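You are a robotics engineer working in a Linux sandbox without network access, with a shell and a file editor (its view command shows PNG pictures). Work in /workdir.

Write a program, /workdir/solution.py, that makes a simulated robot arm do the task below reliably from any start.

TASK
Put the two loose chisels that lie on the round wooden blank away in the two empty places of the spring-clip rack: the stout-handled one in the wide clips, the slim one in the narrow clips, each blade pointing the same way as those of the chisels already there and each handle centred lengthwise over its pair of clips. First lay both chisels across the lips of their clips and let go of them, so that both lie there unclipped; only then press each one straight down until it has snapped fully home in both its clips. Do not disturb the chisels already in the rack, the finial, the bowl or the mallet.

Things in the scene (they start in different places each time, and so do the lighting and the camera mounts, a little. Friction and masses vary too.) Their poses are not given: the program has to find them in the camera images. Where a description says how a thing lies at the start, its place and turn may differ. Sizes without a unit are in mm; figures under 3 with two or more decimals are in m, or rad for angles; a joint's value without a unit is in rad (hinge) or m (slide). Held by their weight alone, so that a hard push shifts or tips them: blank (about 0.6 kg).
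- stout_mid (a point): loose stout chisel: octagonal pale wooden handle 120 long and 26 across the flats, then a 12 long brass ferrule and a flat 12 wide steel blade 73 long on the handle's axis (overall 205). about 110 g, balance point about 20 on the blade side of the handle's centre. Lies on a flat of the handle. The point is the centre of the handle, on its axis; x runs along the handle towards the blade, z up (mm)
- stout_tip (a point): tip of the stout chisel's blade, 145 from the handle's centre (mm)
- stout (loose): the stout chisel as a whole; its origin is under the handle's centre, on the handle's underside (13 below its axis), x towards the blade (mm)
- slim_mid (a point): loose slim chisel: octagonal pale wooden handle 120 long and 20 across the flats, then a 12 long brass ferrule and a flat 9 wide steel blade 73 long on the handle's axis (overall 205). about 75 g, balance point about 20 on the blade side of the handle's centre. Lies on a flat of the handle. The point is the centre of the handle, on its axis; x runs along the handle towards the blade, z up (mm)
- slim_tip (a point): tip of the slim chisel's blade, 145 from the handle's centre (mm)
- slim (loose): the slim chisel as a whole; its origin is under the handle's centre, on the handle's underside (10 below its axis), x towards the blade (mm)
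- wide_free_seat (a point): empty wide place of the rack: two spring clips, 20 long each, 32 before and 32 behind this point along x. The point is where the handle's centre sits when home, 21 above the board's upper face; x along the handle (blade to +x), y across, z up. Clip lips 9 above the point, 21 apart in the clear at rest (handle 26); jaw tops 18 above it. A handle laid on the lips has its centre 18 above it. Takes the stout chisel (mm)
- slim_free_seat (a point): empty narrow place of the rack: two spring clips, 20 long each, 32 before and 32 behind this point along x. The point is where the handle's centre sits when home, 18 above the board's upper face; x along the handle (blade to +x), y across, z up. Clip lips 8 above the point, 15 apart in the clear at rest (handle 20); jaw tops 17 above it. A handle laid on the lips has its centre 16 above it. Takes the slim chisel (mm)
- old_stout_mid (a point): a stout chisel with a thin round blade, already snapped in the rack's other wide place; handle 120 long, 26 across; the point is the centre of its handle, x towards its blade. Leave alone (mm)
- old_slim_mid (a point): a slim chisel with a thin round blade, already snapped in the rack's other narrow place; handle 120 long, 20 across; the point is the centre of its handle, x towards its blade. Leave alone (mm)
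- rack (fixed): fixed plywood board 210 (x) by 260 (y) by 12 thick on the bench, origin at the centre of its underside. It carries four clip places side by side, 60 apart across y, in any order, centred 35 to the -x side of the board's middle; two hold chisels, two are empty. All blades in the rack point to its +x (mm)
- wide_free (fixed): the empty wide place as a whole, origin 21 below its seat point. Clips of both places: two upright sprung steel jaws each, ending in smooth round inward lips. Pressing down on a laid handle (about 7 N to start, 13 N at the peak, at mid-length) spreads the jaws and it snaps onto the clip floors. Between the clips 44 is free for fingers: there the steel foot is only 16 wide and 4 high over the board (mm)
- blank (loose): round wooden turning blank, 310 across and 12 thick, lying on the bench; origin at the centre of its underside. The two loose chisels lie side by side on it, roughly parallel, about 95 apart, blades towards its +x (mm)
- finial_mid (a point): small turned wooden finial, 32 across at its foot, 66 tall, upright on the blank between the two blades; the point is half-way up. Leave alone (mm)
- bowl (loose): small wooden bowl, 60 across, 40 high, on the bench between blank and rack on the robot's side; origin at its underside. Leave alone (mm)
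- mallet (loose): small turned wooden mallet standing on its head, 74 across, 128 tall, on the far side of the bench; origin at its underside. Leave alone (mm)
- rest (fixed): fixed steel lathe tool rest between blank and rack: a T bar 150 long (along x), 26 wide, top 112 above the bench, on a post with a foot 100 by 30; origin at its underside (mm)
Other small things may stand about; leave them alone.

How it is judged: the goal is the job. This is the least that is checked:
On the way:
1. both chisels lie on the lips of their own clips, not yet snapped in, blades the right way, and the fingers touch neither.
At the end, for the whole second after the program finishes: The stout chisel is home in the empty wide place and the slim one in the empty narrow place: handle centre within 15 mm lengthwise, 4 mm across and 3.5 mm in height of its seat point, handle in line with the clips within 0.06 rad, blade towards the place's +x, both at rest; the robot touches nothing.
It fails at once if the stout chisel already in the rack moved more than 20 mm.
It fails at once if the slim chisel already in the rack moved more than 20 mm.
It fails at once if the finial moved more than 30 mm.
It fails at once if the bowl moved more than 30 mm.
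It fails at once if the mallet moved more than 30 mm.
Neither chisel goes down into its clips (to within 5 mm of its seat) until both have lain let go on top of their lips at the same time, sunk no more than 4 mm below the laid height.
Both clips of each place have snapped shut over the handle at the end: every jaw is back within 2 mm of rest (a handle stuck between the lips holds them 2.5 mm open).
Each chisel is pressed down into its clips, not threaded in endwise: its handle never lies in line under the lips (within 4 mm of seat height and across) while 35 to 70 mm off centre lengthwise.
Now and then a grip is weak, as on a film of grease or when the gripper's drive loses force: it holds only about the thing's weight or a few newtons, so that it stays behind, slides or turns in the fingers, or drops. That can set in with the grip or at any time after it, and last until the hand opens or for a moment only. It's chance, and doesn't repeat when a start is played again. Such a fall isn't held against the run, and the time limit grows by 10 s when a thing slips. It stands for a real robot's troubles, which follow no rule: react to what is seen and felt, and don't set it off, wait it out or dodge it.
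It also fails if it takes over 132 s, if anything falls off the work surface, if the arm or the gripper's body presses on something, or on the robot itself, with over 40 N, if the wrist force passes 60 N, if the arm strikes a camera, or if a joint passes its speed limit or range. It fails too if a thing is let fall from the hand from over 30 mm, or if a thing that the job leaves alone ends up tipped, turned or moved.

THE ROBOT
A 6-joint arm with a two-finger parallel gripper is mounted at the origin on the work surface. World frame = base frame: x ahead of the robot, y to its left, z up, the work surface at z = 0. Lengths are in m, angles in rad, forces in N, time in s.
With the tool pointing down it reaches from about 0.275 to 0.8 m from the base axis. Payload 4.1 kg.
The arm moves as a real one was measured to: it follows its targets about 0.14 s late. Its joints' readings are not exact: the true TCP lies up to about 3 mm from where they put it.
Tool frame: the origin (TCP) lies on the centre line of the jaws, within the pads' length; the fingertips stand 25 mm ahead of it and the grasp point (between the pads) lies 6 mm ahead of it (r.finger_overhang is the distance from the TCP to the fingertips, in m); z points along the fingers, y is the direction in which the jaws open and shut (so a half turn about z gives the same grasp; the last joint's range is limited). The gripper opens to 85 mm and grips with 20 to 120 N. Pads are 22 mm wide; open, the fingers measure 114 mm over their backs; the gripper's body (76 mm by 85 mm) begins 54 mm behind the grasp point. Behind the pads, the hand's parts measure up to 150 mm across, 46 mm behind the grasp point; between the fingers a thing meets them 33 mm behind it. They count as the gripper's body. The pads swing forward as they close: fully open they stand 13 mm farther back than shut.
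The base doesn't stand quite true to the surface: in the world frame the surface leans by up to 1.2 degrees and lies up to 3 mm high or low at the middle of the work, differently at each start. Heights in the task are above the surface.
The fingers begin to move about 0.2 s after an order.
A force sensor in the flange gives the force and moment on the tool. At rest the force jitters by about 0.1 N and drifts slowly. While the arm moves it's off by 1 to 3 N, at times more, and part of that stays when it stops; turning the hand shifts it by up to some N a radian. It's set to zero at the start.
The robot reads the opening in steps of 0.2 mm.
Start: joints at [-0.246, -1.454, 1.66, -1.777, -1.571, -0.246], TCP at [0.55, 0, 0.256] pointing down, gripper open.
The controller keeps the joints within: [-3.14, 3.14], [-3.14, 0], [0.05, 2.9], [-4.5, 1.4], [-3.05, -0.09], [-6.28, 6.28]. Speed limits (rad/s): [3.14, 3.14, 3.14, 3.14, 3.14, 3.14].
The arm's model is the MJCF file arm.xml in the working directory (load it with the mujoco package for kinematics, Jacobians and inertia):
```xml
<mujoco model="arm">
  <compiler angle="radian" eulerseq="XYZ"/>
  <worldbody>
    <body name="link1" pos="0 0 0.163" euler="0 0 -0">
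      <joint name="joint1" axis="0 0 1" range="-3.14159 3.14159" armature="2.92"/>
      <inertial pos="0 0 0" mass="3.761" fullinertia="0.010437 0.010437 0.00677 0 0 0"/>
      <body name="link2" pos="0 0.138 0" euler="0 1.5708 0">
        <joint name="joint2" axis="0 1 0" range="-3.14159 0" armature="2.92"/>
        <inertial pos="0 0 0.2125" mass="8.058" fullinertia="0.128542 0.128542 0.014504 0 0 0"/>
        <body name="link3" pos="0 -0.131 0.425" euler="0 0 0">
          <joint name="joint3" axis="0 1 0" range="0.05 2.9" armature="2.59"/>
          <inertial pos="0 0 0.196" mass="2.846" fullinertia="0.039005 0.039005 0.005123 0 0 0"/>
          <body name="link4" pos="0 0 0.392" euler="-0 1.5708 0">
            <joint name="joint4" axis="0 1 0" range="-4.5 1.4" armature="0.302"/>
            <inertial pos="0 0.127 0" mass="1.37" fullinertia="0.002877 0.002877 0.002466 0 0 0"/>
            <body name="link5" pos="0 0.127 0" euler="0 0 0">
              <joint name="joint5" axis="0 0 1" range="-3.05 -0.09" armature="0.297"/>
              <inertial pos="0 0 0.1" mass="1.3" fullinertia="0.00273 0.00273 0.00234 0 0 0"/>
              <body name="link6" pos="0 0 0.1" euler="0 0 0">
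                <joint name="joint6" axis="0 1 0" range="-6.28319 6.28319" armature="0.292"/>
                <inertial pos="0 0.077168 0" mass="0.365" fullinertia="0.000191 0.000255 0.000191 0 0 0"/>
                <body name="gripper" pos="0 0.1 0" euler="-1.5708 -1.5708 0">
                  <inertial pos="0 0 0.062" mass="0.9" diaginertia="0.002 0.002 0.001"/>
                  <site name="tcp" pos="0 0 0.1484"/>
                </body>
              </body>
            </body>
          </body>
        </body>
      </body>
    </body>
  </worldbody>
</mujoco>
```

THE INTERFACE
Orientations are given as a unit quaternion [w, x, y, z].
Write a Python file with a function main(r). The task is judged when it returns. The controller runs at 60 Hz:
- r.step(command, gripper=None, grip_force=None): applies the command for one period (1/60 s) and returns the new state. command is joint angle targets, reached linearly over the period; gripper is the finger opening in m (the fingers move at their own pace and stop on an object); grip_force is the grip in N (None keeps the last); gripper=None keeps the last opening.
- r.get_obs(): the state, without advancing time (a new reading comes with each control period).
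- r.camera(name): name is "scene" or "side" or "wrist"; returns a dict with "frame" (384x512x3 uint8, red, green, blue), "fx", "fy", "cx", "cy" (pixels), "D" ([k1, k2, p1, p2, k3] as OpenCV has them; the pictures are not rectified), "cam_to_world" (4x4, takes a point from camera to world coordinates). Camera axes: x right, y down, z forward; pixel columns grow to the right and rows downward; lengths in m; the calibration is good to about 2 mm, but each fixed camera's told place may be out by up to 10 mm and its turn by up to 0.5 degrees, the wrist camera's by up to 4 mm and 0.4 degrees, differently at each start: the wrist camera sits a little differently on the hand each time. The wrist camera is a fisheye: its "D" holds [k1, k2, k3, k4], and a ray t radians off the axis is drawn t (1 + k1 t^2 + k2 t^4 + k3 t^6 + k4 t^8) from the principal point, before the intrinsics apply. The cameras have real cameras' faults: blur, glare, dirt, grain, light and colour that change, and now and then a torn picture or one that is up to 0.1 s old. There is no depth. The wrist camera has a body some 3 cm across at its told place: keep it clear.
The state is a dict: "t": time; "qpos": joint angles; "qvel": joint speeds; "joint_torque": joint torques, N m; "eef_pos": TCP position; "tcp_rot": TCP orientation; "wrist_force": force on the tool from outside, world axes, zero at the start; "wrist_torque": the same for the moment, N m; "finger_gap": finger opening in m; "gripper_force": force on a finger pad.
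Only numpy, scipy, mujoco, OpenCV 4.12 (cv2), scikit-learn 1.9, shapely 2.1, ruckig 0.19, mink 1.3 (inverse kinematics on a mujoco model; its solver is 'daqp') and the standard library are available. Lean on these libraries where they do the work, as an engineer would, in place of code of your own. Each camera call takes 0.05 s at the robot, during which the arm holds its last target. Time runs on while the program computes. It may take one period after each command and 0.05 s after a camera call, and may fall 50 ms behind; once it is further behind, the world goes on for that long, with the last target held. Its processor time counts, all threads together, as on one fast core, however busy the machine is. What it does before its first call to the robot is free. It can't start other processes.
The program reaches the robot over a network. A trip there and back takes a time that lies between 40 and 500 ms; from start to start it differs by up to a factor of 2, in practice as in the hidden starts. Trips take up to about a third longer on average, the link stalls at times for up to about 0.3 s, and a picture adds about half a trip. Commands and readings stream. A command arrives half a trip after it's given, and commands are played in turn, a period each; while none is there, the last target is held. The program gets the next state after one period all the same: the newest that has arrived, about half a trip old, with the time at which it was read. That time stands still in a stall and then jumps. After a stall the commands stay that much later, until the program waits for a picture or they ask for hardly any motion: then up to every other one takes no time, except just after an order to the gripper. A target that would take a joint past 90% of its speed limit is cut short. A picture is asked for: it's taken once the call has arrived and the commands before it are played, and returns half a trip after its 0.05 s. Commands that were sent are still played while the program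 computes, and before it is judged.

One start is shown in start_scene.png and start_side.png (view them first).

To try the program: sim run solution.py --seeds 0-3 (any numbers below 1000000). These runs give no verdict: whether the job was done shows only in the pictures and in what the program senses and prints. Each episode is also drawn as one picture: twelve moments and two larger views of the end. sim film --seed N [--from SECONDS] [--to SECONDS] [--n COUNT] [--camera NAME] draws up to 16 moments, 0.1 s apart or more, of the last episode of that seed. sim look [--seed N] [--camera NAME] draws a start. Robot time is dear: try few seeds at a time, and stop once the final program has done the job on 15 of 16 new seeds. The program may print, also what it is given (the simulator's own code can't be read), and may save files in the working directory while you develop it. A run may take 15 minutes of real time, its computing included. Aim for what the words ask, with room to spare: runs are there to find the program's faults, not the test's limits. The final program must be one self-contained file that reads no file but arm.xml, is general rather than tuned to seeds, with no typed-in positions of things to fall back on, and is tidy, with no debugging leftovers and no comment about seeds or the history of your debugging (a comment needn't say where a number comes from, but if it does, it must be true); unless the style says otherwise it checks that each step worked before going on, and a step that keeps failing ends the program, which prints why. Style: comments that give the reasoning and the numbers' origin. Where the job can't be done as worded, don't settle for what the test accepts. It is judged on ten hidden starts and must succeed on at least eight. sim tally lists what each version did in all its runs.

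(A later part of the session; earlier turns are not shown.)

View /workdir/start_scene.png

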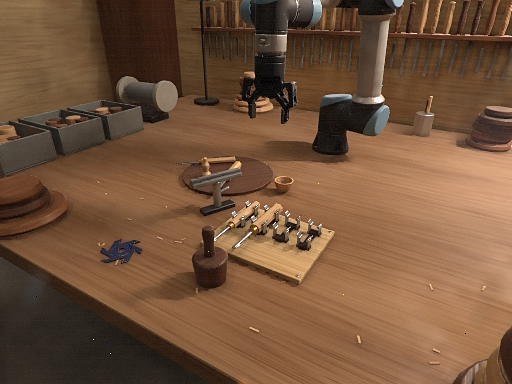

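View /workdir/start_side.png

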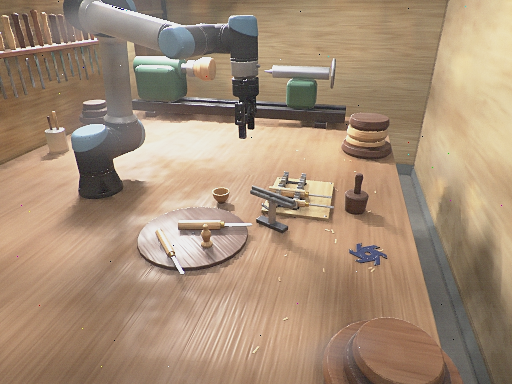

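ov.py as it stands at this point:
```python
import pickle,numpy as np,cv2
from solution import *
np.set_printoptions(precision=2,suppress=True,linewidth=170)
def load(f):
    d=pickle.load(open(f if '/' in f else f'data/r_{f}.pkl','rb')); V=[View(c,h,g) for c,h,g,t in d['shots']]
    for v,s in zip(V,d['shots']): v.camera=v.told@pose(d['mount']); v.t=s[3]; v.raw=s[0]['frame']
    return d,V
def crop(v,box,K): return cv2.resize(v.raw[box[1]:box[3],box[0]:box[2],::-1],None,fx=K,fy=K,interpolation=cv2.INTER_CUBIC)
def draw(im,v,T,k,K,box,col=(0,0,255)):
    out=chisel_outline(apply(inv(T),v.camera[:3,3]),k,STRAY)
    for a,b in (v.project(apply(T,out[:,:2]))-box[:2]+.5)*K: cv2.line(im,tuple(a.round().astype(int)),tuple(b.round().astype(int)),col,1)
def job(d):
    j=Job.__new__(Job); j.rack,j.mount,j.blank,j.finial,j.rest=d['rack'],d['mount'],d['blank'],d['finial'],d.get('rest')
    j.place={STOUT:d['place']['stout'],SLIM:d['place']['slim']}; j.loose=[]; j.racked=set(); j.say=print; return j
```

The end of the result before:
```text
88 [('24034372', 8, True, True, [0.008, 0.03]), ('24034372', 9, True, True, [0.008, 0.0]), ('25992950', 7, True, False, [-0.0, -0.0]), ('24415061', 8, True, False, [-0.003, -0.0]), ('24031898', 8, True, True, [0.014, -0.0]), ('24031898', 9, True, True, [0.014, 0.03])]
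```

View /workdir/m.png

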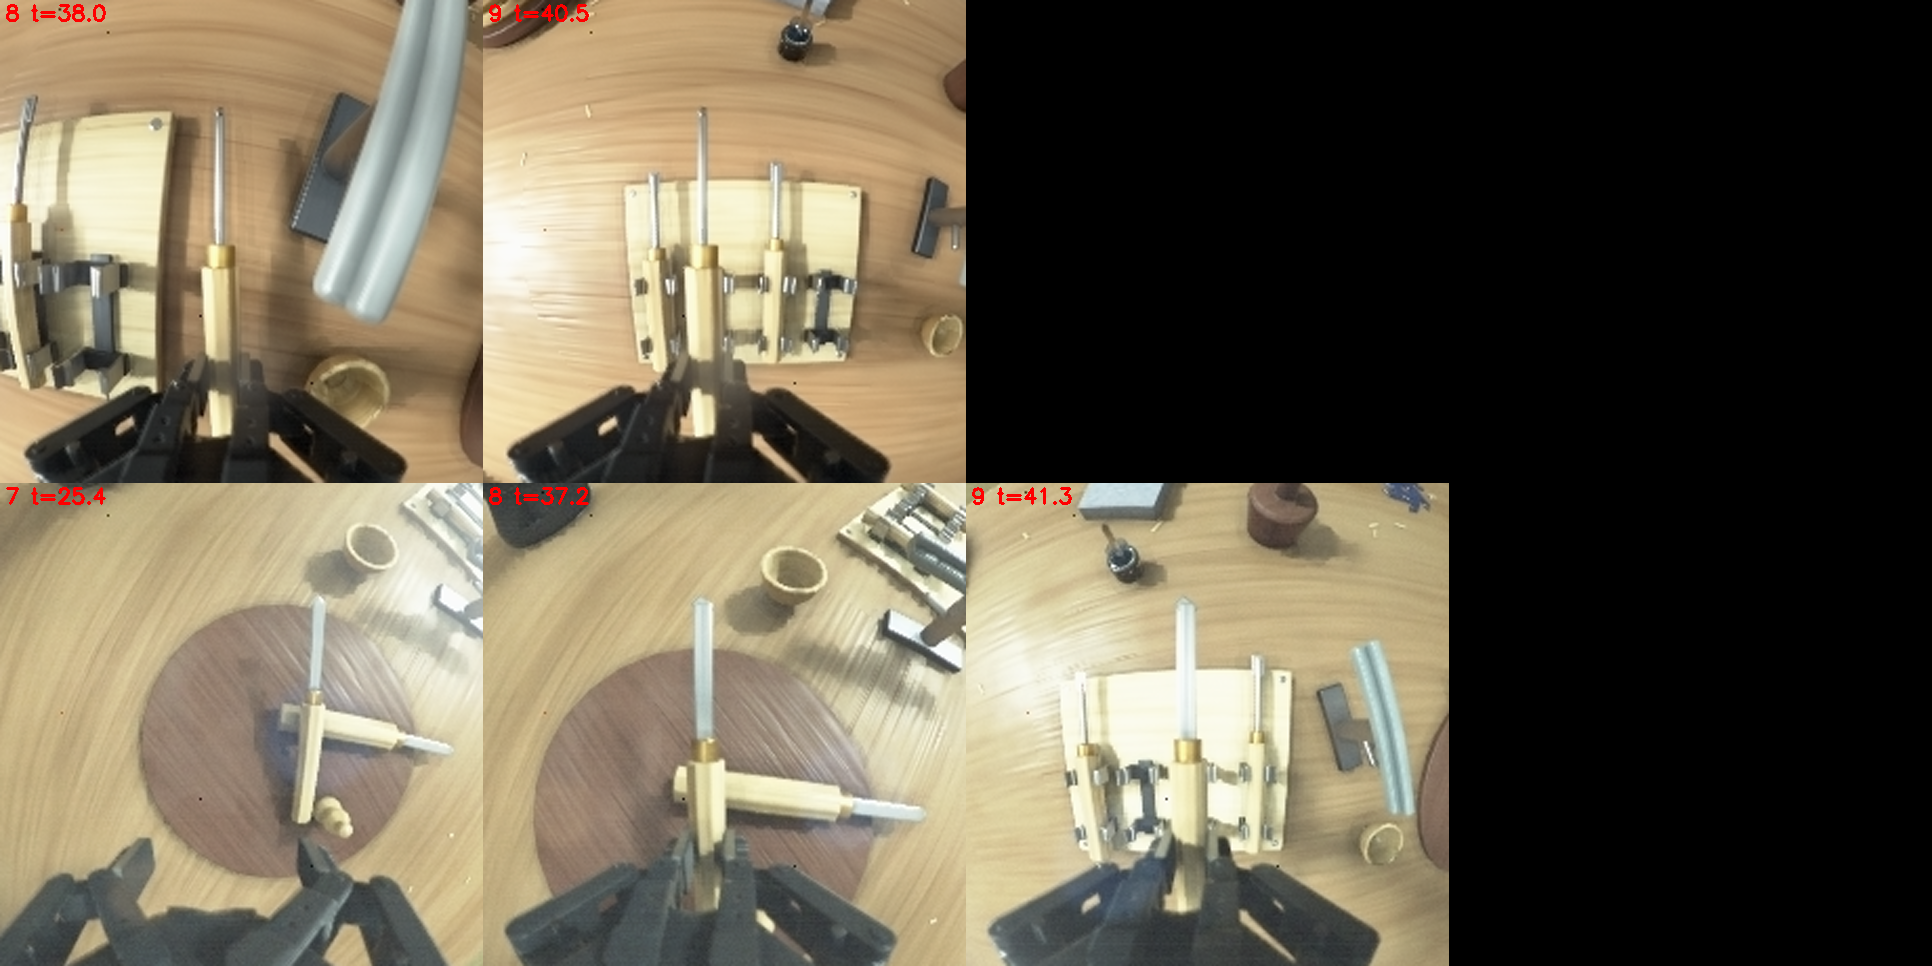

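```bash
cd /workdir && cat > t46.py <<'EOF'
from ov import *; import glob
for f in sorted(glob.glob('data/r_*.pkl')):
    try: d,V=load(f)
    except Exception: continue
    out=[]
    for a,b in zip(V,V[1:]):
        if not(.015<a.gap<.028 and .015<b.gap<.028): continue
        k=STOUT if a.gap>.021 else SLIM; r=[]
        for v in (a,b):
            held=inv(pose([GRASP_X,0,0,0,0,0])@shift(z=tip_reach(k.width)-(k.width/2-TIP_CLEARANCE)))
            uv=v.project(apply(v.hand@held,np.c_[np.arange(.11,.17,.0005),np.zeros(120),np.zeros(120)])); c=v.sample(uv[None])[0]
            w=warmth(c); g=w[4:]-w[:-4]; r.append(.11+.0005*(g.argmax()+2))
        out.append((k.name,round(a.gap*1000,1),round(b.gap*1000,1),round(1000*(r[1]-r[0]),1)))
    print(f,out)
d,V=load('25992950'); L=d['log']; m=(L[:,0]>16.3); np.set_printoptions(precision=4); print(L[m][::8][:,[0,6,7,8,9,10,11,12,13,14]])
EOF
python3 t46.py
```

```text
Traceback (most recent call last):
  File "/workdir/t46.py", line 11, in <module>
    uv=v.project(apply(v.hand@held,np.c_[np.arange(.11,.17,.0005),np.zeros(120),np.zeros(120)])); c=v.sample(uv[None])[0]
                                   ~~~~~^^^^^^^^^^^^^^^^^^^^^^^^^^^^^^^^^^^^^^^^^^^^^^^^^^^^^^
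ValueError: all the input array dimensions except for the concatenation axis must match exactly, but along dimension 0, the array at index 0 has size 121 and the array at index 1 has size 120
```

```bash
cd /workdir && sed -i 's/np.arange(.11,.17,.0005)/.11+.0005*np.arange(120)/' t46.py && python3 t46.py
```

```text
data/r_22588772.pkl [('slim', 17.7, 17.7, np.float64(0.0)), ('stout', 24.2, 24.2, np.float64(-1.0))]
data/r_22596326.pkl [('stout', 25.4, 25.4, np.float64(-4.0)), ('slim', 17.9, 17.9, np.float64(1.5))]
data/r_23292673.pkl [('stout', 24.0, 24.0, np.float64(-0.5)), ('slim', 17.7, 17.7, np.float64(-1.5))]
data/r_23387035.pkl [('stout', 24.2, 24.2, np.float64(-1.5)), ('slim', 17.9, 17.9, np.float64(-1.0))]
data/r_23689210.pkl [('stout', 24.0, 24.0, np.float64(-1.0)), ('slim', 17.6, 17.6, np.float64(-0.5))]
data/r_23797446.pkl [('slim', 17.9, 17.9, np.float64(-1.0))]
data/r_23982656.pkl []
data/r_24014592.pkl []
data/r_24031898.pkl [('slim', 17.6, 17.6, np.float64(22.5)), ('stout', 24.2, 24.2, np.float64(-9.0))]
data/r_24034372.pkl [('slim', 17.6, 17.6, np.float64(0.0)), ('stout', 24.2, 24.2, np.float64(-2.5))]
data/r_24415061.pkl [('slim', 17.7, 17.7, np.float64(0.0)), ('stout', 24.2, 24.2, np.float64(0.0))]
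data/r_24435569.pkl [('stout', 24.4, 24.4, np.float64(15.5)), ('slim', 17.9, 17.9, np.float64(-1.5))]
data/r_24552444.pkl [('stout', 24.2, 24.2, np.float64(0.0)), ('slim', 17.7, 17.7, np.float64(0.0))]
data/r_24556482.pkl [('stout', 24.0, 24.0, np.float64(-1.5)), ('slim', 17.9, 17.9, np.float64(-1.0))]
data/r_24598033.pkl [('slim', 17.7, 17.7, np.float64(-2.5)), ('stout', 24.2, 24.2, np.float64(25.5))]
data/r_24618690.pkl [('stout', 24.2, 24.2, np.float64(1.0)), ('slim', 17.9, 17.9, np.float64(0.0))]
data/r_24650220.pkl [('stout', 24.4, 24.4, np.float64(0.0)), ('slim', 17.9, 17.9, np.float64(0.0))]
data/r_24656959.pkl [('stout', 24.2, 24.2, np.float64(0.0)), ('slim', 17.9, 17.9, np.float64(-1.5))]
data/r_24708260.pkl [('slim', 17.4, 17.4, np.float64(0.0)), ('stout', 24.0, 24.0, np.float64(-0.5))]
data/r_24715645.pkl [('slim', 17.9, 17.9, np.float64(-1.0)), ('stout', 24.2, 24.2, np.float64(-1.5))]
data/r_24932275.pkl [('slim', 17.7, 17.7, np.float64(-1.5)), ('stout', 24.2, 24.2, np.float64(-2.5))]
data/r_25033132.pkl [('slim', 17.9, 17.9, np.float64(-1.0)), ('stout', 24.4, 24.4, np.float64(0.0))]
data/r_25039643.pkl [('slim', 17.9, 17.9, np.float64(18.5)), ('stout', 24.4, 24.4, np.float64(-0.5))]
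data/r_25163775.pkl [('stout', 24.2, 24.2, np.float64(0.0)), ('slim', 17.6, 17.6, np.float64(-1.0))]
data/r_25197620.pkl []
data/r_25525818.pkl []
data/r_25992950.pkl [('slim', 17.7, 17.2, np.float64(-6.0))]
[[16.3167  0.039  -2.2899 -4.3503 -0.2477 -0.0827  0.0592 -0.1256  0.0419  0.    ]
 [16.4417  0.039  -2.0526 -4.1826 -0.3147 -0.078   0.0717 -0.1247  0.0287  0.    ]
 [16.5833  0.0393 -1.9975 -4.6676  3.1687 -0.1064  0.0727 -0.1325  0.0177 70.2123]
 [16.7167  0.0393 -2.0351 -4.7131  3.0554 -0.1105  0.0666 -0.128   0.0177 70.2033]
 [16.85    0.0392 -1.9194 -4.7011  2.7254 -0.0986  0.0644 -0.1286  0.0177 70.2033]
 [16.9833  0.0393 -2.0887 -4.0433  2.7648 -0.1044  0.0713 -0.1254  0.0177 70.2027]
 [17.1167  0.0398 -2.1615 -4.6134 -1.7193 -0.0854  0.0747 -0.1068  0.0177 69.79  ]
 [17.25    0.0473 -2.286  -4.3261 -1.6696 -0.0853  0.0877 -0.1144  0.0177 69.7929]
 [17.3833  0.0571 -2.0829 -3.6647 -1.099  -0.0832  0.0903 -0.1215  0.0177 69.7976]
 [18.0083  0.0609 -2.2207 -4.533  -1.3909 -0.0946  0.095  -0.132   0.0177 69.7945]
 [18.1417  0.0609 -2.2747 -4.5262 -1.3317 -0.0948  0.0871 -0.1299  0.0177 69.7938]
 [18.275   0.0609 -2.3382 -4.1757 -1.4753 -0.0942  0.0957 -0.1278  0.0177 69.7942]
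 [18.4083  0.0639 -2.307  -4.2395 -2.9068 -0.0802  0.0929 -0.1116  0.0177 69.7886]
 [18.5417  0.082  -2.8649 -3.5996 -3.9653 -0.0823  0.1082 -0.1168  0.0177 69.7879]
 [18.675   0.1166 -1.2382 -4.1283 -1.4747 -0.091   0.0909 -0.1351  0.0177 69.7944]
 [18.8083  0.1502 -2.079  -3.7749  0.242  -0.0788  0.0928 -0.1164  0.0177 69.8013]
 [18.9333  0.1659 -1.8699 -3.321  -0.0684 -0.0826  0.0844 -0.1176  0.0177 69.7994]
 [19.075   0.1697 -2.1919 -3.0698 -1.7077  0.0216  0.1078 -0.1156  0.0177 69.7958]
 [19.2083  0.1701 -2.7053 -1.5511 -1.5377  0.176   0.1317 -0.0952  0.0177 69.7981]
 [19.3417  0.1703 -2.1047 -0.7444 -1.2648  0.1535  0.1083 -0.0956  0.0177 69.8093]
 [19.475   0.1703 -2.6494 -1.502  -0.639  -0.0018  0.0876 -0.0959  0.0177 69.8104]
 [19.6083  0.1703 -3.3149 -2.5917 -2.0232 -0.0278  0.0974 -0.0903  0.0177 69.8073]
 [19.7417  0.1703 -2.582  -1.4204 -0.6522 -0.0235  0.0843 -0.0822  0.0177 69.8074]
 [19.875   0.1704 -2.1928 -0.3443 -2.4325  0.0031  0.0661 -0.0464  0.0177 69.808 ]
 [20.0083  0.1704 -2.7226 -0.5633 -0.9101 -0.0829  0.0686 -0.0572  0.0189 33.5132]
 [20.1417  0.1703 -0.661  -1.1913 -0.6119 -0.2347  0.0136 -0.0306  0.0172 70.8451]
 [20.275   0.1701 -1.4671 -2.0011 -1.4141 -0.2202  0.0344 -0.0422  0.0172 70.6155]]
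```

```bash
cd /workdir && python3 -c "
from ov import *
d,V=load('25992950'); L=d['log']; m=(L[:,0]>19.8)&(L[:,0]<20.25); np.set_printoptions(precision=4); print(L[m][:,[0,4,5,6,7,8,9,13,14]])"
```

```text
[[19.8083  0.6212 -0.0479  0.1703 -1.3832 -0.6247 -1.0229  0.0177 69.8076]
 [19.825   0.6223 -0.0554  0.1703 -2.3106 -1.2361 -1.1892  0.0177 69.8077]
 [19.8417  0.6234 -0.0629  0.1703 -2.0905  0.3644 -1.4119  0.0177 69.8075]
 [19.8583  0.6245 -0.0704  0.1703 -2.0934 -0.1436 -1.3932  0.0177 69.8081]
 [19.875   0.6257 -0.0779  0.1704 -2.1928 -0.3443 -2.4325  0.0177 69.808 ]
 [19.8917  0.6268 -0.0854  0.1704 -1.8633 -1.3948 -1.9124  0.0177 69.8082]
 [19.9083  0.6279 -0.0928  0.1704 -1.5071 -0.8363 -1.7928  0.0177 69.8078]
 [19.925   0.629  -0.1003  0.1704 -1.8776 -1.2561 -1.8181  0.0177 69.8078]
 [19.9417  0.6301 -0.1078  0.1704 -1.8308 -0.7721 -1.2181  0.0177 69.7975]
 [19.9583  0.6312 -0.1152  0.1704 -2.0186 -0.9362 -0.9643  0.0177 69.7992]
 [19.975   0.6323 -0.1226  0.1704 -1.3101 -1.0371 -1.5097  0.0177 69.8003]
 [19.9917  0.6333 -0.1299  0.1704 -1.1597 -1.3241 -1.9398  0.0177 69.8009]
 [20.0083  0.6344 -0.137   0.1704 -2.7226 -0.5633 -0.9101  0.0189 33.5132]
 [20.025   0.6354 -0.1441  0.1704 -1.45   -1.8458 -2.2275  0.0193 23.4364]
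 [20.0417  0.6364 -0.151   0.1704 -1.4265 -2.3273 -2.4428  0.0197  9.876 ]
 [20.0583  0.6373 -0.1576  0.1704 -1.4886 -3.2743 -2.7498  0.0197  7.9201]
 [20.075   0.6382 -0.164   0.1704 -1.6438 -2.3526 -1.5754  0.0197  7.3001]
 [20.0917  0.639  -0.1701  0.1704 -1.7314 -2.5567 -0.8173  0.0199  5.521 ]
 [20.1083  0.6398 -0.176   0.1703 -2.0155 -1.5395 -1.1991  0.0185 32.9622]
 [20.125   0.6405 -0.1815  0.1703 -0.5115 -1.6016 -1.315   0.0172 72.6482]
 [20.1417  0.6412 -0.1866  0.1703 -0.661  -1.1913 -0.6119  0.0172 70.8451]
 [20.1583  0.6419 -0.1914  0.1702 -1.166  -1.9841 -1.7718  0.0172 70.6388]
 [20.175   0.6424 -0.1958  0.1702 -1.0982 -1.8671 -2.038   0.0172 70.6147]
 [20.1917  0.6429 -0.1998  0.1702 -0.8312 -1.615  -2.018   0.0172 70.6124]
 [20.2083  0.6434 -0.2035  0.1702 -0.2278 -2.1938 -1.9232  0.0172 70.6129]
 [20.225   0.6438 -0.2067  0.1701 -0.6243 -1.9641 -2.3844  0.0172 70.6137]
 [20.2417  0.6442 -0.2096  0.1701 -0.9108 -2.4659 -1.4751  0.0172 70.6143]]
```

```bash
cd /workdir && md5sum solution.py && sim run solution.py --seeds 420-425 | tee /tmp/a.log | grep -v "pitch .* from its place"
```

```text
f445d5c8a67e8596cdd2dc1eeed399a0  solution.py
seed 420: ran (77.89 s, 1.77 s of it while the program computed)
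  peaks (forces smoothed over 0.04 s; joint_speed as a share of its limit): {'wrist_N': 33.8, 'joint_speed': 0.63}
  printed:
      7.8 s  rack at [0.472 0.218], outline 91% matched; wide place -0.09, narrow -0.03 (margin 1.05)
     13.0 s  blank at [ 0.454 -0.108], rim 86% matched; chisels' scores 2.7 and 2.7
     18.4 s  holding the stout chisel (25 mm of room)
     30.3 s  the stout chisel lies on its lips
     38.7 s  holding the slim chisel (76 mm of room)
     51.4 s  the slim chisel lies on its lips
     64.2 s  stout chisel pressed; firm stop +0.1 mm from home
     74.4 s  slim chisel pressed; firm stop -0.2 mm from home
     76.2 s  both chisels are home
seed 421: ran (75.4 s, 1.72 s of it while the program computed)
  peaks (forces smoothed over 0.04 s; joint_speed as a share of its limit): {'wrist_N': 31.08, 'joint_speed': 0.66}
  printed:
      7.4 s  rack at [ 0.47  -0.228], outline 97% matched; wide place +0.03, narrow -0.09 (margin 1.07)
     13.6 s  blank at [0.526 0.092], rim 79% matched; chisels' scores 2.8 and 2.8
     18.4 s  holding the slim chisel (26 mm of room)
     31.5 s  the slim chisel lies on its lips
     39.1 s  holding the stout chisel (57 mm of room)
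     51.5 s  the stout chisel lies on its lips
     63.0 s  stout chisel pressed; firm stop +0.3 mm from home
     71.9 s  slim chisel pressed; firm stop +0.7 mm from home
     73.8 s  both chisels are home
seed 422: ran (77.81 s, 1.68 s of it while the program computed)
  peaks (forces smoothed over 0.04 s; joint_speed as a share of its limit): {'wrist_N': 30.77, 'joint_speed': 0.64}
  printed:
      7.8 s  rack at [ 0.478 -0.323], outline 94% matched; wide place +0.09, narrow +0.03 (margin 1.02)
     13.7 s  blank at [0.506 0.292], rim 77% matched; chisels' scores 2.5 and 2.7
     19.0 s  holding the slim chisel (41 mm of room)
     32.3 s  the slim chisel lies on its lips
     40.3 s  holding the stout chisel (71 mm of room)
     53.5 s  the stout chisel lies on its lips
     65.1 s  stout chisel pressed; firm stop +0.4 mm from home
     74.3 s  slim chisel pressed; firm stop +0.4 mm from home
     76.2 s  both chisels are home
seed 423: ran (84.66 s, 1.72 s of it while the program computed)
  peaks (forces smoothed over 0.04 s; joint_speed as a share of its limit): {'wrist_N': 29.65, 'joint_speed': 0.61}
  printed:
      7.7 s  rack at [0.503 0.34 ], outline 92% matched; wide place +0.03, narrow -0.09 (margin 1.17)
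     13.3 s  blank at [ 0.558 -0.14 ], rim 61% matched; chisels' scores 2.8 and 2.8
     18.1 s  holding the stout chisel (35 mm of room)
     30.2 s  the stout chisel lies on its lips
     37.9 s  holding the slim chisel (29 mm of room)
     42.4 s  slim chisel: the grip is weak, so it has been put back
     49.5 s  holding the slim chisel (29 mm of room)
     61.7 s  the slim chisel lies on its lips
     72.2 s  stout chisel pressed; firm stop +0.5 mm from home
     81.2 s  slim chisel pressed; firm stop +0.6 mm from home
     83.1 s  both chisels are home
seed 424: ran (74.97 s, 1.65 s of it while the program computed)
  peaks (forces smoothed over 0.04 s; joint_speed as a share of its limit): {'wrist_N': 29.29, 'joint_speed': 0.59}
  printed:
      7.3 s  rack at [ 0.572 -0.143], outline 98% matched; wide place -0.09, narrow +0.09 (margin 1.43)
     12.5 s  blank at [0.462 0.304], rim 58% matched; chisels' scores 2.8 and 2.7
     17.6 s  holding the stout chisel (61 mm of room)
     29.9 s  the stout chisel lies on its lips
     38.0 s  holding the slim chisel (3 mm of room)
     51.1 s  the slim chisel lies on its lips
     61.9 s  stout chisel pressed; firm stop +0.5 mm from home
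     71.4 s  slim chisel pressed; firm stop +0.2 mm from home
     73.3 s  both chisels are home
seed 425: ran (78.03 s, 2.8 s of it while the program computed)
  peaks (forces smoothed over 0.04 s; joint_speed as a share of its limit): {'wrist_N': 28.96, 'joint_speed': 0.63}
  printed:
      7.6 s  rack at [ 0.567 -0.286], outline 98% matched; wide place -0.03, narrow +0.03 (margin 0.95)
     15.9 s  blank at [0.474 0.176], rim 91% matched; chisels' scores 2.4 and 2.2
     20.9 s  holding the slim chisel (23 mm of room)
     33.8 s  the slim chisel lies on its lips
     41.8 s  holding the stout chisel (10 mm of room)
     54.9 s  the stout chisel lies on its lips
     65.7 s  stout chisel pressed; firm stop +0.3 mm from home
     74.6 s  slim chisel pressed; firm stop +0.1 mm from home
     76.4 s  both chisels are home
seed 420 drawn, picture: /workdir/pics/film_52_420.png
seed 421 drawn, picture: /workdir/pics/film_52_421.png
seed 422 drawn, picture: /workdir/pics/film_52_422.png
seed 423 drawn, picture: /workdir/pics/film_52_423.png
seed 424 drawn, picture: /workdir/pics/film_52_424.png
seed 425 drawn, picture: /workdir/pics/film_52_425.png
6 run
```

```bash
cd /workdir && sim run solution.py --seeds 426-430 | tee /tmp/b.log | grep -v "pitch .* from its place"
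```

View /workdir/pics/film_52_424.png

```text
seed 426: ran (76.55 s, 1.68 s of it while the program computed)
  peaks (forces smoothed over 0.04 s; joint_speed as a share of its limit): {'wrist_N': 29.6, 'joint_speed': 0.66}
  printed:
      7.5 s  rack at [0.545 0.211], outline 99% matched; wide place -0.09, narrow +0.09 (margin 0.92)
     13.1 s  blank at [ 0.466 -0.148], rim 81% matched; chisels' scores 2.7 and 2.7
     18.3 s  holding the slim chisel (11 mm of room)
     31.1 s  the slim chisel lies on its lips
     39.0 s  holding the stout chisel (41 mm of room)
     51.3 s  the stout chisel lies on its lips
     63.2 s  stout chisel pressed; firm stop -0.7 mm from home
     73.0 s  slim chisel pressed; firm stop -0.9 mm from home
     74.9 s  both chisels are home
seed 427: ran (80.29 s, 3.0 s of it while the program computed)
  peaks (forces smoothed over 0.04 s; joint_speed as a share of its limit): {'wrist_N': 28.04, 'joint_speed': 0.62}
  printed:
      7.2 s  rack at [0.45  0.339], outline 89% matched; wide place +0.03, narrow -0.03 (margin 0.77)
     15.1 s  blank at [ 0.534 -0.12 ], rim 61% matched; chisels' scores 2.8 and 2.6
     19.6 s  holding the slim chisel (53 mm of room)
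     20.7 s  slim chisel: it slipped out of the fingers
     27.0 s  holding the slim chisel (54 mm of room)
     38.6 s  the slim chisel lies on its lips
     46.1 s  holding the stout chisel (79 mm of room)
     57.5 s  the stout chisel lies on its lips
     68.2 s  stout chisel pressed; firm stop -0.8 mm from home
     77.1 s  slim chisel pressed; firm stop -0.7 mm from home
     78.8 s  both chisels are home
seed 428: ran (83.78 s, 1.68 s of it while the program computed)
  peaks (forces smoothed over 0.04 s; joint_speed as a share of its limit): {'wrist_N': 35.33, 'joint_speed': 0.73}
  printed:
      7.8 s  rack at [0.452 0.239], outline 92% matched; wide place -0.09, narrow -0.03 (margin 1.05)
     14.1 s  blank at [ 0.514 -0.304], rim 82% matched; chisels' scores 2.8 and 2.7
     19.5 s  holding the slim chisel (39 mm of room)
     33.7 s  the slim chisel lies on its lips
     42.0 s  holding the stout chisel (36 mm of room)
     55.9 s  the stout chisel lies on its lips
     69.4 s  stout chisel pressed; firm stop -0.2 mm from home
     80.2 s  slim chisel pressed; firm stop -0.4 mm from home
     82.1 s  both chisels are home
seed 429: ran (72.48 s, 1.72 s of it while the program computed)
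  peaks (forces smoothed over 0.04 s; joint_speed as a share of its limit): {'wrist_N': 32.05, 'joint_speed': 0.68}
  printed:
      6.9 s  rack at [ 0.46  -0.149], outline 97% matched; wide place -0.03, narrow +0.03 (margin 1.11)
     12.4 s  blank at [0.594 0.184], rim 84% matched; chisels' scores 2.7 and 2.4
     17.0 s  holding the slim chisel (11 mm of room)
     30.0 s  the slim chisel lies on its lips
     37.5 s  holding the stout chisel (79 mm of room)
     49.7 s  the stout chisel lies on its lips
     60.4 s  stout chisel pressed; firm stop +0.7 mm from home
     69.2 s  slim chisel pressed; firm stop +1.4 mm from home
     70.9 s  both chisels are home
seed 430: ran (86.11 s, 3.84 s of it while the program computed)
  peaks (forces smoothed over 0.04 s; joint_speed as a share of its limit): {'wrist_N': 29.9, 'joint_speed': 0.69}
  printed:
      7.7 s  rack at [0.511 0.194], outline 94% matched; wide place -0.09, narrow +0.03 (margin 0.88)
     20.6 s  blank at [ 0.454 -0.34 ], rim 94% matched; chisels' scores 2.3 and 2.1
     25.8 s  holding the stout chisel (19 mm of room)
     38.6 s  the stout chisel lies on its lips
     47.0 s  holding the slim chisel (63 mm of room)
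     61.0 s  the slim chisel lies on its lips
     72.6 s  stout chisel pressed; firm stop +1.5 mm from home
     82.5 s  slim chisel pressed; firm stop +0.3 mm from home
     84.4 s  both chisels are home
seed 426 drawn, picture: /workdir/pics/film_57_426.png
seed 427 drawn, picture: /workdir/pics/film_57_427.png
seed 428 drawn, picture: /workdir/pics/film_57_428.png
seed 429 drawn, picture: /workdir/pics/film_57_429.png
seed 430 drawn, picture: /workdir/pics/film_57_430.png
5 run
```

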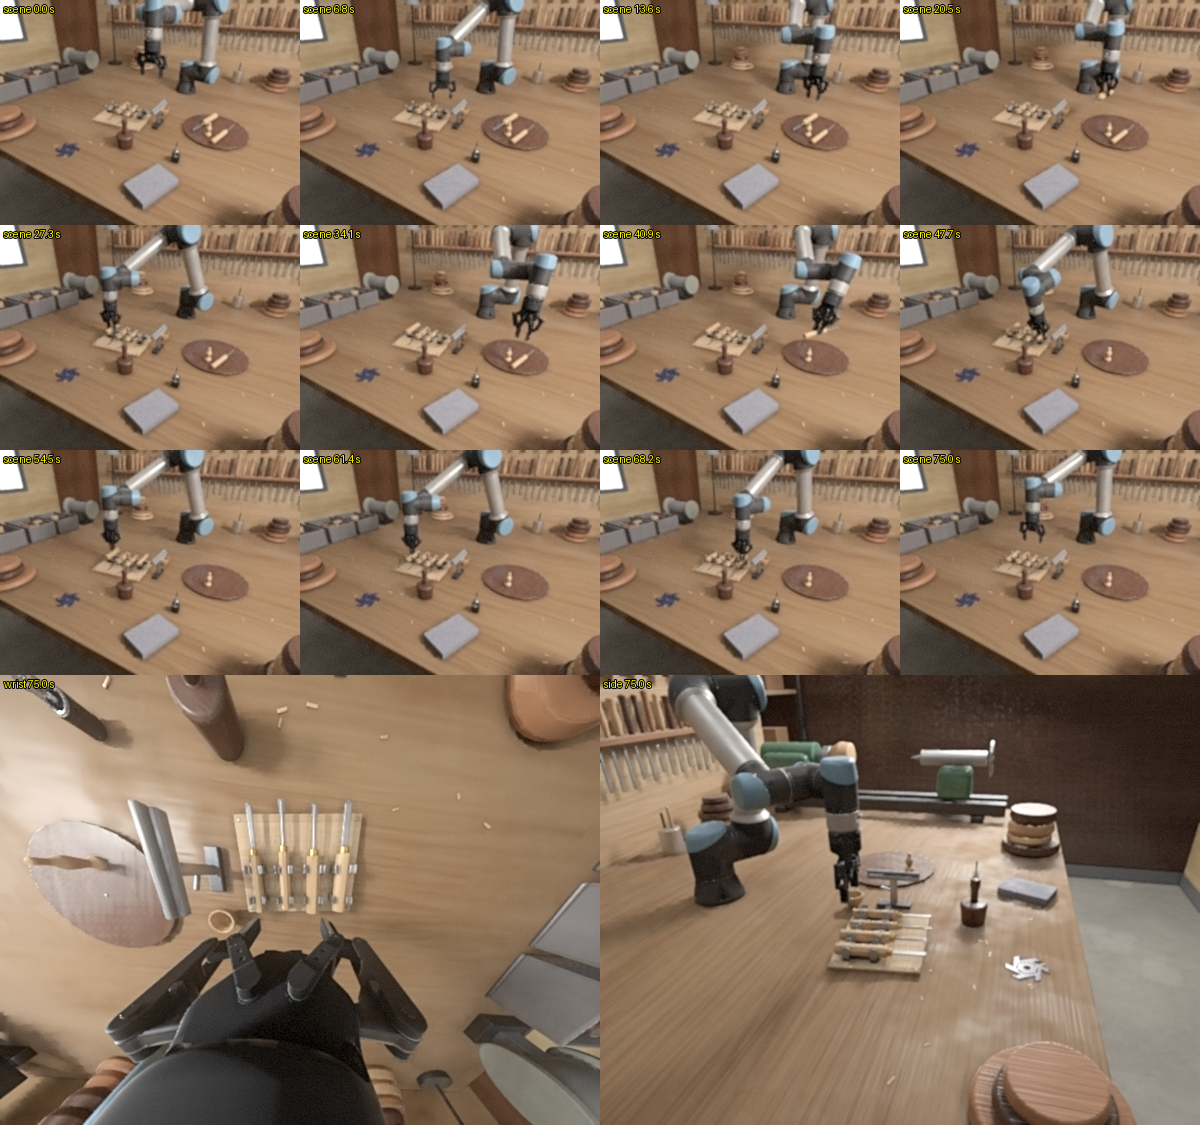

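```bash
cd /workdir && sim run solution.py --seeds 431-435 | tee /tmp/c.log | grep -v "pitch .* from its place"; sim tally | tail -5; md5sum solution.py
```

```text
seed 431: ran (72.04 s, 1.72 s of it while the program computed)
  peaks (forces smoothed over 0.04 s; joint_speed as a share of its limit): {'wrist_N': 31.2, 'joint_speed': 0.62}
  printed:
      7.1 s  rack at [ 0.468 -0.252], outline 98% matched; wide place -0.09, narrow +0.09 (margin 1.19)
     12.7 s  blank at [0.402 0.276], rim 77% matched; chisels' scores 2.8 and 2.7
     17.6 s  holding the stout chisel (35 mm of room)
     29.5 s  the stout chisel lies on its lips
     37.1 s  holding the slim chisel (24 mm of room)
     49.1 s  the slim chisel lies on its lips
     59.4 s  stout chisel pressed; firm stop +0.5 mm from home
     68.7 s  slim chisel pressed; firm stop +0.3 mm from home
     70.5 s  both chisels are home
seed 432: ran (76.33 s, 1.7 s of it while the program computed)
  peaks (forces smoothed over 0.04 s; joint_speed as a share of its limit): {'wrist_N': 27.21, 'joint_speed': 0.63}
  printed:
      7.5 s  rack at [0.616 0.274], outline 84% matched; wide place -0.03, narrow +0.03 (margin 1.27)
     13.0 s  blank at [ 0.526 -0.196], rim 91% matched; chisels' scores 2.8 and 2.8
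     18.1 s  holding the stout chisel (28 mm of room)
     30.9 s  the stout chisel lies on its lips
     38.7 s  holding the slim chisel (37 mm of room)
     52.7 s  the slim chisel lies on its lips
     63.8 s  stout chisel pressed; firm stop -0.2 mm from home
     72.8 s  slim chisel pressed; firm stop -0.3 mm from home
     74.7 s  both chisels are home
seed 433: ran (75.19 s, 1.77 s of it while the program computed)
  peaks (forces smoothed over 0.04 s; joint_speed as a share of its limit): {'wrist_N': 28.11, 'joint_speed': 0.67}
  printed:
      7.2 s  rack at [ 0.63  -0.124], outline 97% matched; wide place +0.03, narrow +0.09 (margin 0.97)
     13.1 s  blank at [0.446 0.3  ], rim 70% matched; chisels' scores 2.8 and 2.6
     18.2 s  holding the stout chisel (75 mm of room)
     29.7 s  the stout chisel lies on its lips
     39.0 s  holding the slim chisel (9 mm of room)
     51.5 s  the slim chisel lies on its lips
     62.7 s  stout chisel pressed; firm stop -0.2 mm from home
     71.8 s  slim chisel pressed; firm stop -0.3 mm from home
     73.6 s  both chisels are home
seed 434: ran (73.6 s, 1.68 s of it while the program computed)
  peaks (forces smoothed over 0.04 s; joint_speed as a share of its limit): {'wrist_N': 30.54, 'joint_speed': 0.64}
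  printed:
      7.0 s  rack at [ 0.469 -0.127], outline 96% matched; wide place +0.03, narrow +0.09 (margin 0.88)
     13.2 s  blank at [0.47  0.288], rim 63% matched; chisels' scores 2.6 and 2.6
     17.8 s  holding the stout chisel (21 mm of room)
     30.1 s  the stout chisel lies on its lips
     37.6 s  holding the slim chisel (33 mm of room)
     49.6 s  the slim chisel lies on its lips
     60.8 s  stout chisel pressed; firm stop +0.6 mm from home
     70.3 s  slim chisel pressed; firm stop +0.6 mm from home
     72.0 s  both chisels are home
seed 435: ran (71.59 s, 1.64 s of it while the program computed)
  peaks (forces smoothed over 0.04 s; joint_speed as a share of its limit): {'wrist_N': 25.63, 'joint_speed': 0.74}
  printed:
      7.0 s  rack at [0.629 0.149], outline 95% matched; wide place -0.03, narrow +0.03 (margin 1.02)
     13.0 s  blank at [ 0.462 -0.156], rim 81% matched; chisels' scores 2.7 and 2.7
     17.7 s  holding the slim chisel (30 mm of room)
     30.6 s  the slim chisel lies on its lips
     37.8 s  holding the stout chisel (34 mm of room)
     50.0 s  the stout chisel lies on its lips
     60.1 s  stout chisel pressed; firm stop +0.6 mm from home
     68.3 s  slim chisel pressed; firm stop +0.6 mm from home
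     70.0 s  both chisels are home
seed 431 drawn, picture: /workdir/pics/film_62_431.png
seed 432 drawn, picture: /workdir/pics/film_62_432.png
seed 433 drawn, picture: /workdir/pics/film_62_433.png
seed 434 drawn, picture: /workdir/pics/film_62_434.png
seed 435 drawn, picture: /workdir/pics/film_62_435.png
5 run
version 8, dev_survey.py: 2 runs, on seeds 37,403; peak wrist force 2 N, highest fall 0 mm, largest shift of a thing to be left alone 0 mm
version 9, solution.py: 5 runs, on seeds 37,400-403; peak wrist force 31 N, highest fall 1 mm, largest shift of a thing to be left alone 0 mm
version 10, solution.py: 6 runs, on seeds 403,410-414; peak wrist force 32 N, highest fall 2 mm, largest shift of a thing to be left alone 0 mm
version 11, dev_hand.py: 1 runs, on seeds 411; peak wrist force 4 N, highest fall 0 mm, largest shift of a thing to be left alone 0 mm
version 12, solution.py as it stands: 16 runs, on seeds 420-435; peak wrist force 35 N, highest fall 1 mm, largest shift of a thing to be left alone 0 mm
f445d5c8a67e8596cdd2dc1eeed399a0  solution.py
```

```bash
cd /workdir && python3 - <<'EOF'
import cv2,numpy as np,glob,re
ims=[]
for s in range(420,436):
    im=cv2.imread(glob.glob(f'pics/film_*_{s}.png')[0])[760:960,150:450]; im=cv2.resize(im,None,fx=1.6,fy=1.6,interpolation=cv2.INTER_CUBIC); cv2.putText(im,str(s),(5,22),0,.8,(0,0,255),2); ims.append(im)
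cv2.imwrite('m.png',np.vstack([np.hstack(ims[i:i+4]) for i in range(0,16,4)]))
t=''.join(open(f'/tmp/{c}.log').read() for c in 'abc'); rows=[]
for m in re.finditer(r'slim chisel pressed.*?both chisels',t,re.S):
    rows+=[[*map(float,a.split()),float(p),float(y)] for a,p,y in re.findall(r'seen \[(.*?)\] mm, pitch (\S+) and yaw (\S+)',m.group())]
print(len(rows),abs(np.array(rows)).max(0))
EOF
grep -n -i "seed\|debug\|todo" solution.py; sed -n 1,10p solution.py
```

View /workdir/m.png

```text
32 [2.4   1.3   1.2   0.029 0.015]
"""Put two loose chisels away in the spring-clip rack.

Everything is found with the wrist camera, by fitting the things' known outlines to edges in
the pictures.  The rack's board, seen with the hand turned several ways, and the finger pads
also calibrate the camera's mount.  Both chisels are laid on their lips and let go; only when
a picture shows both lying there is each pressed home with the shut fingertips, by feel.

Lengths are in m, angles in rad, forces in N.  Sizes come from the task's description unless
a comment says that they were measured.
"""
```

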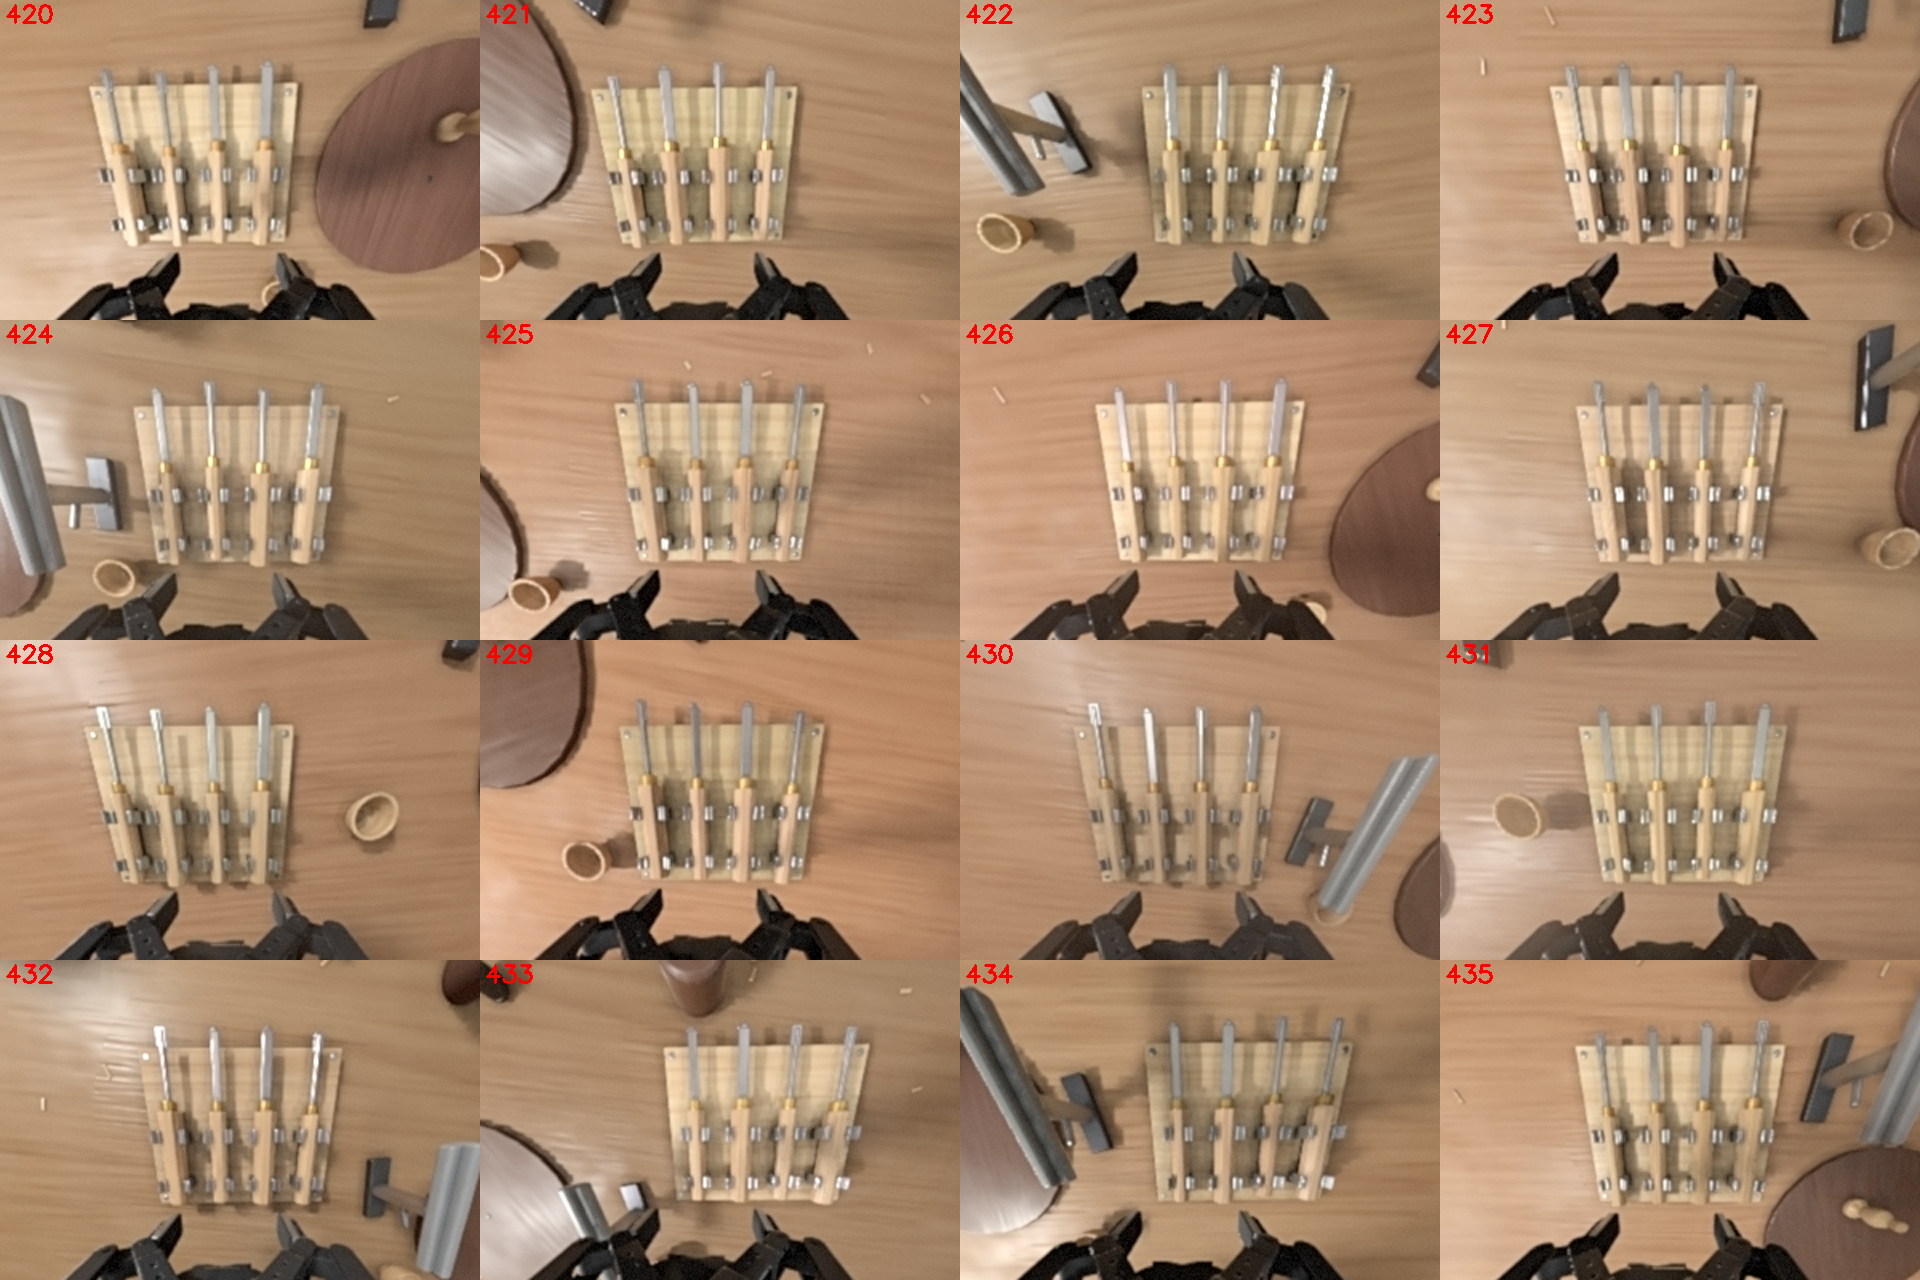

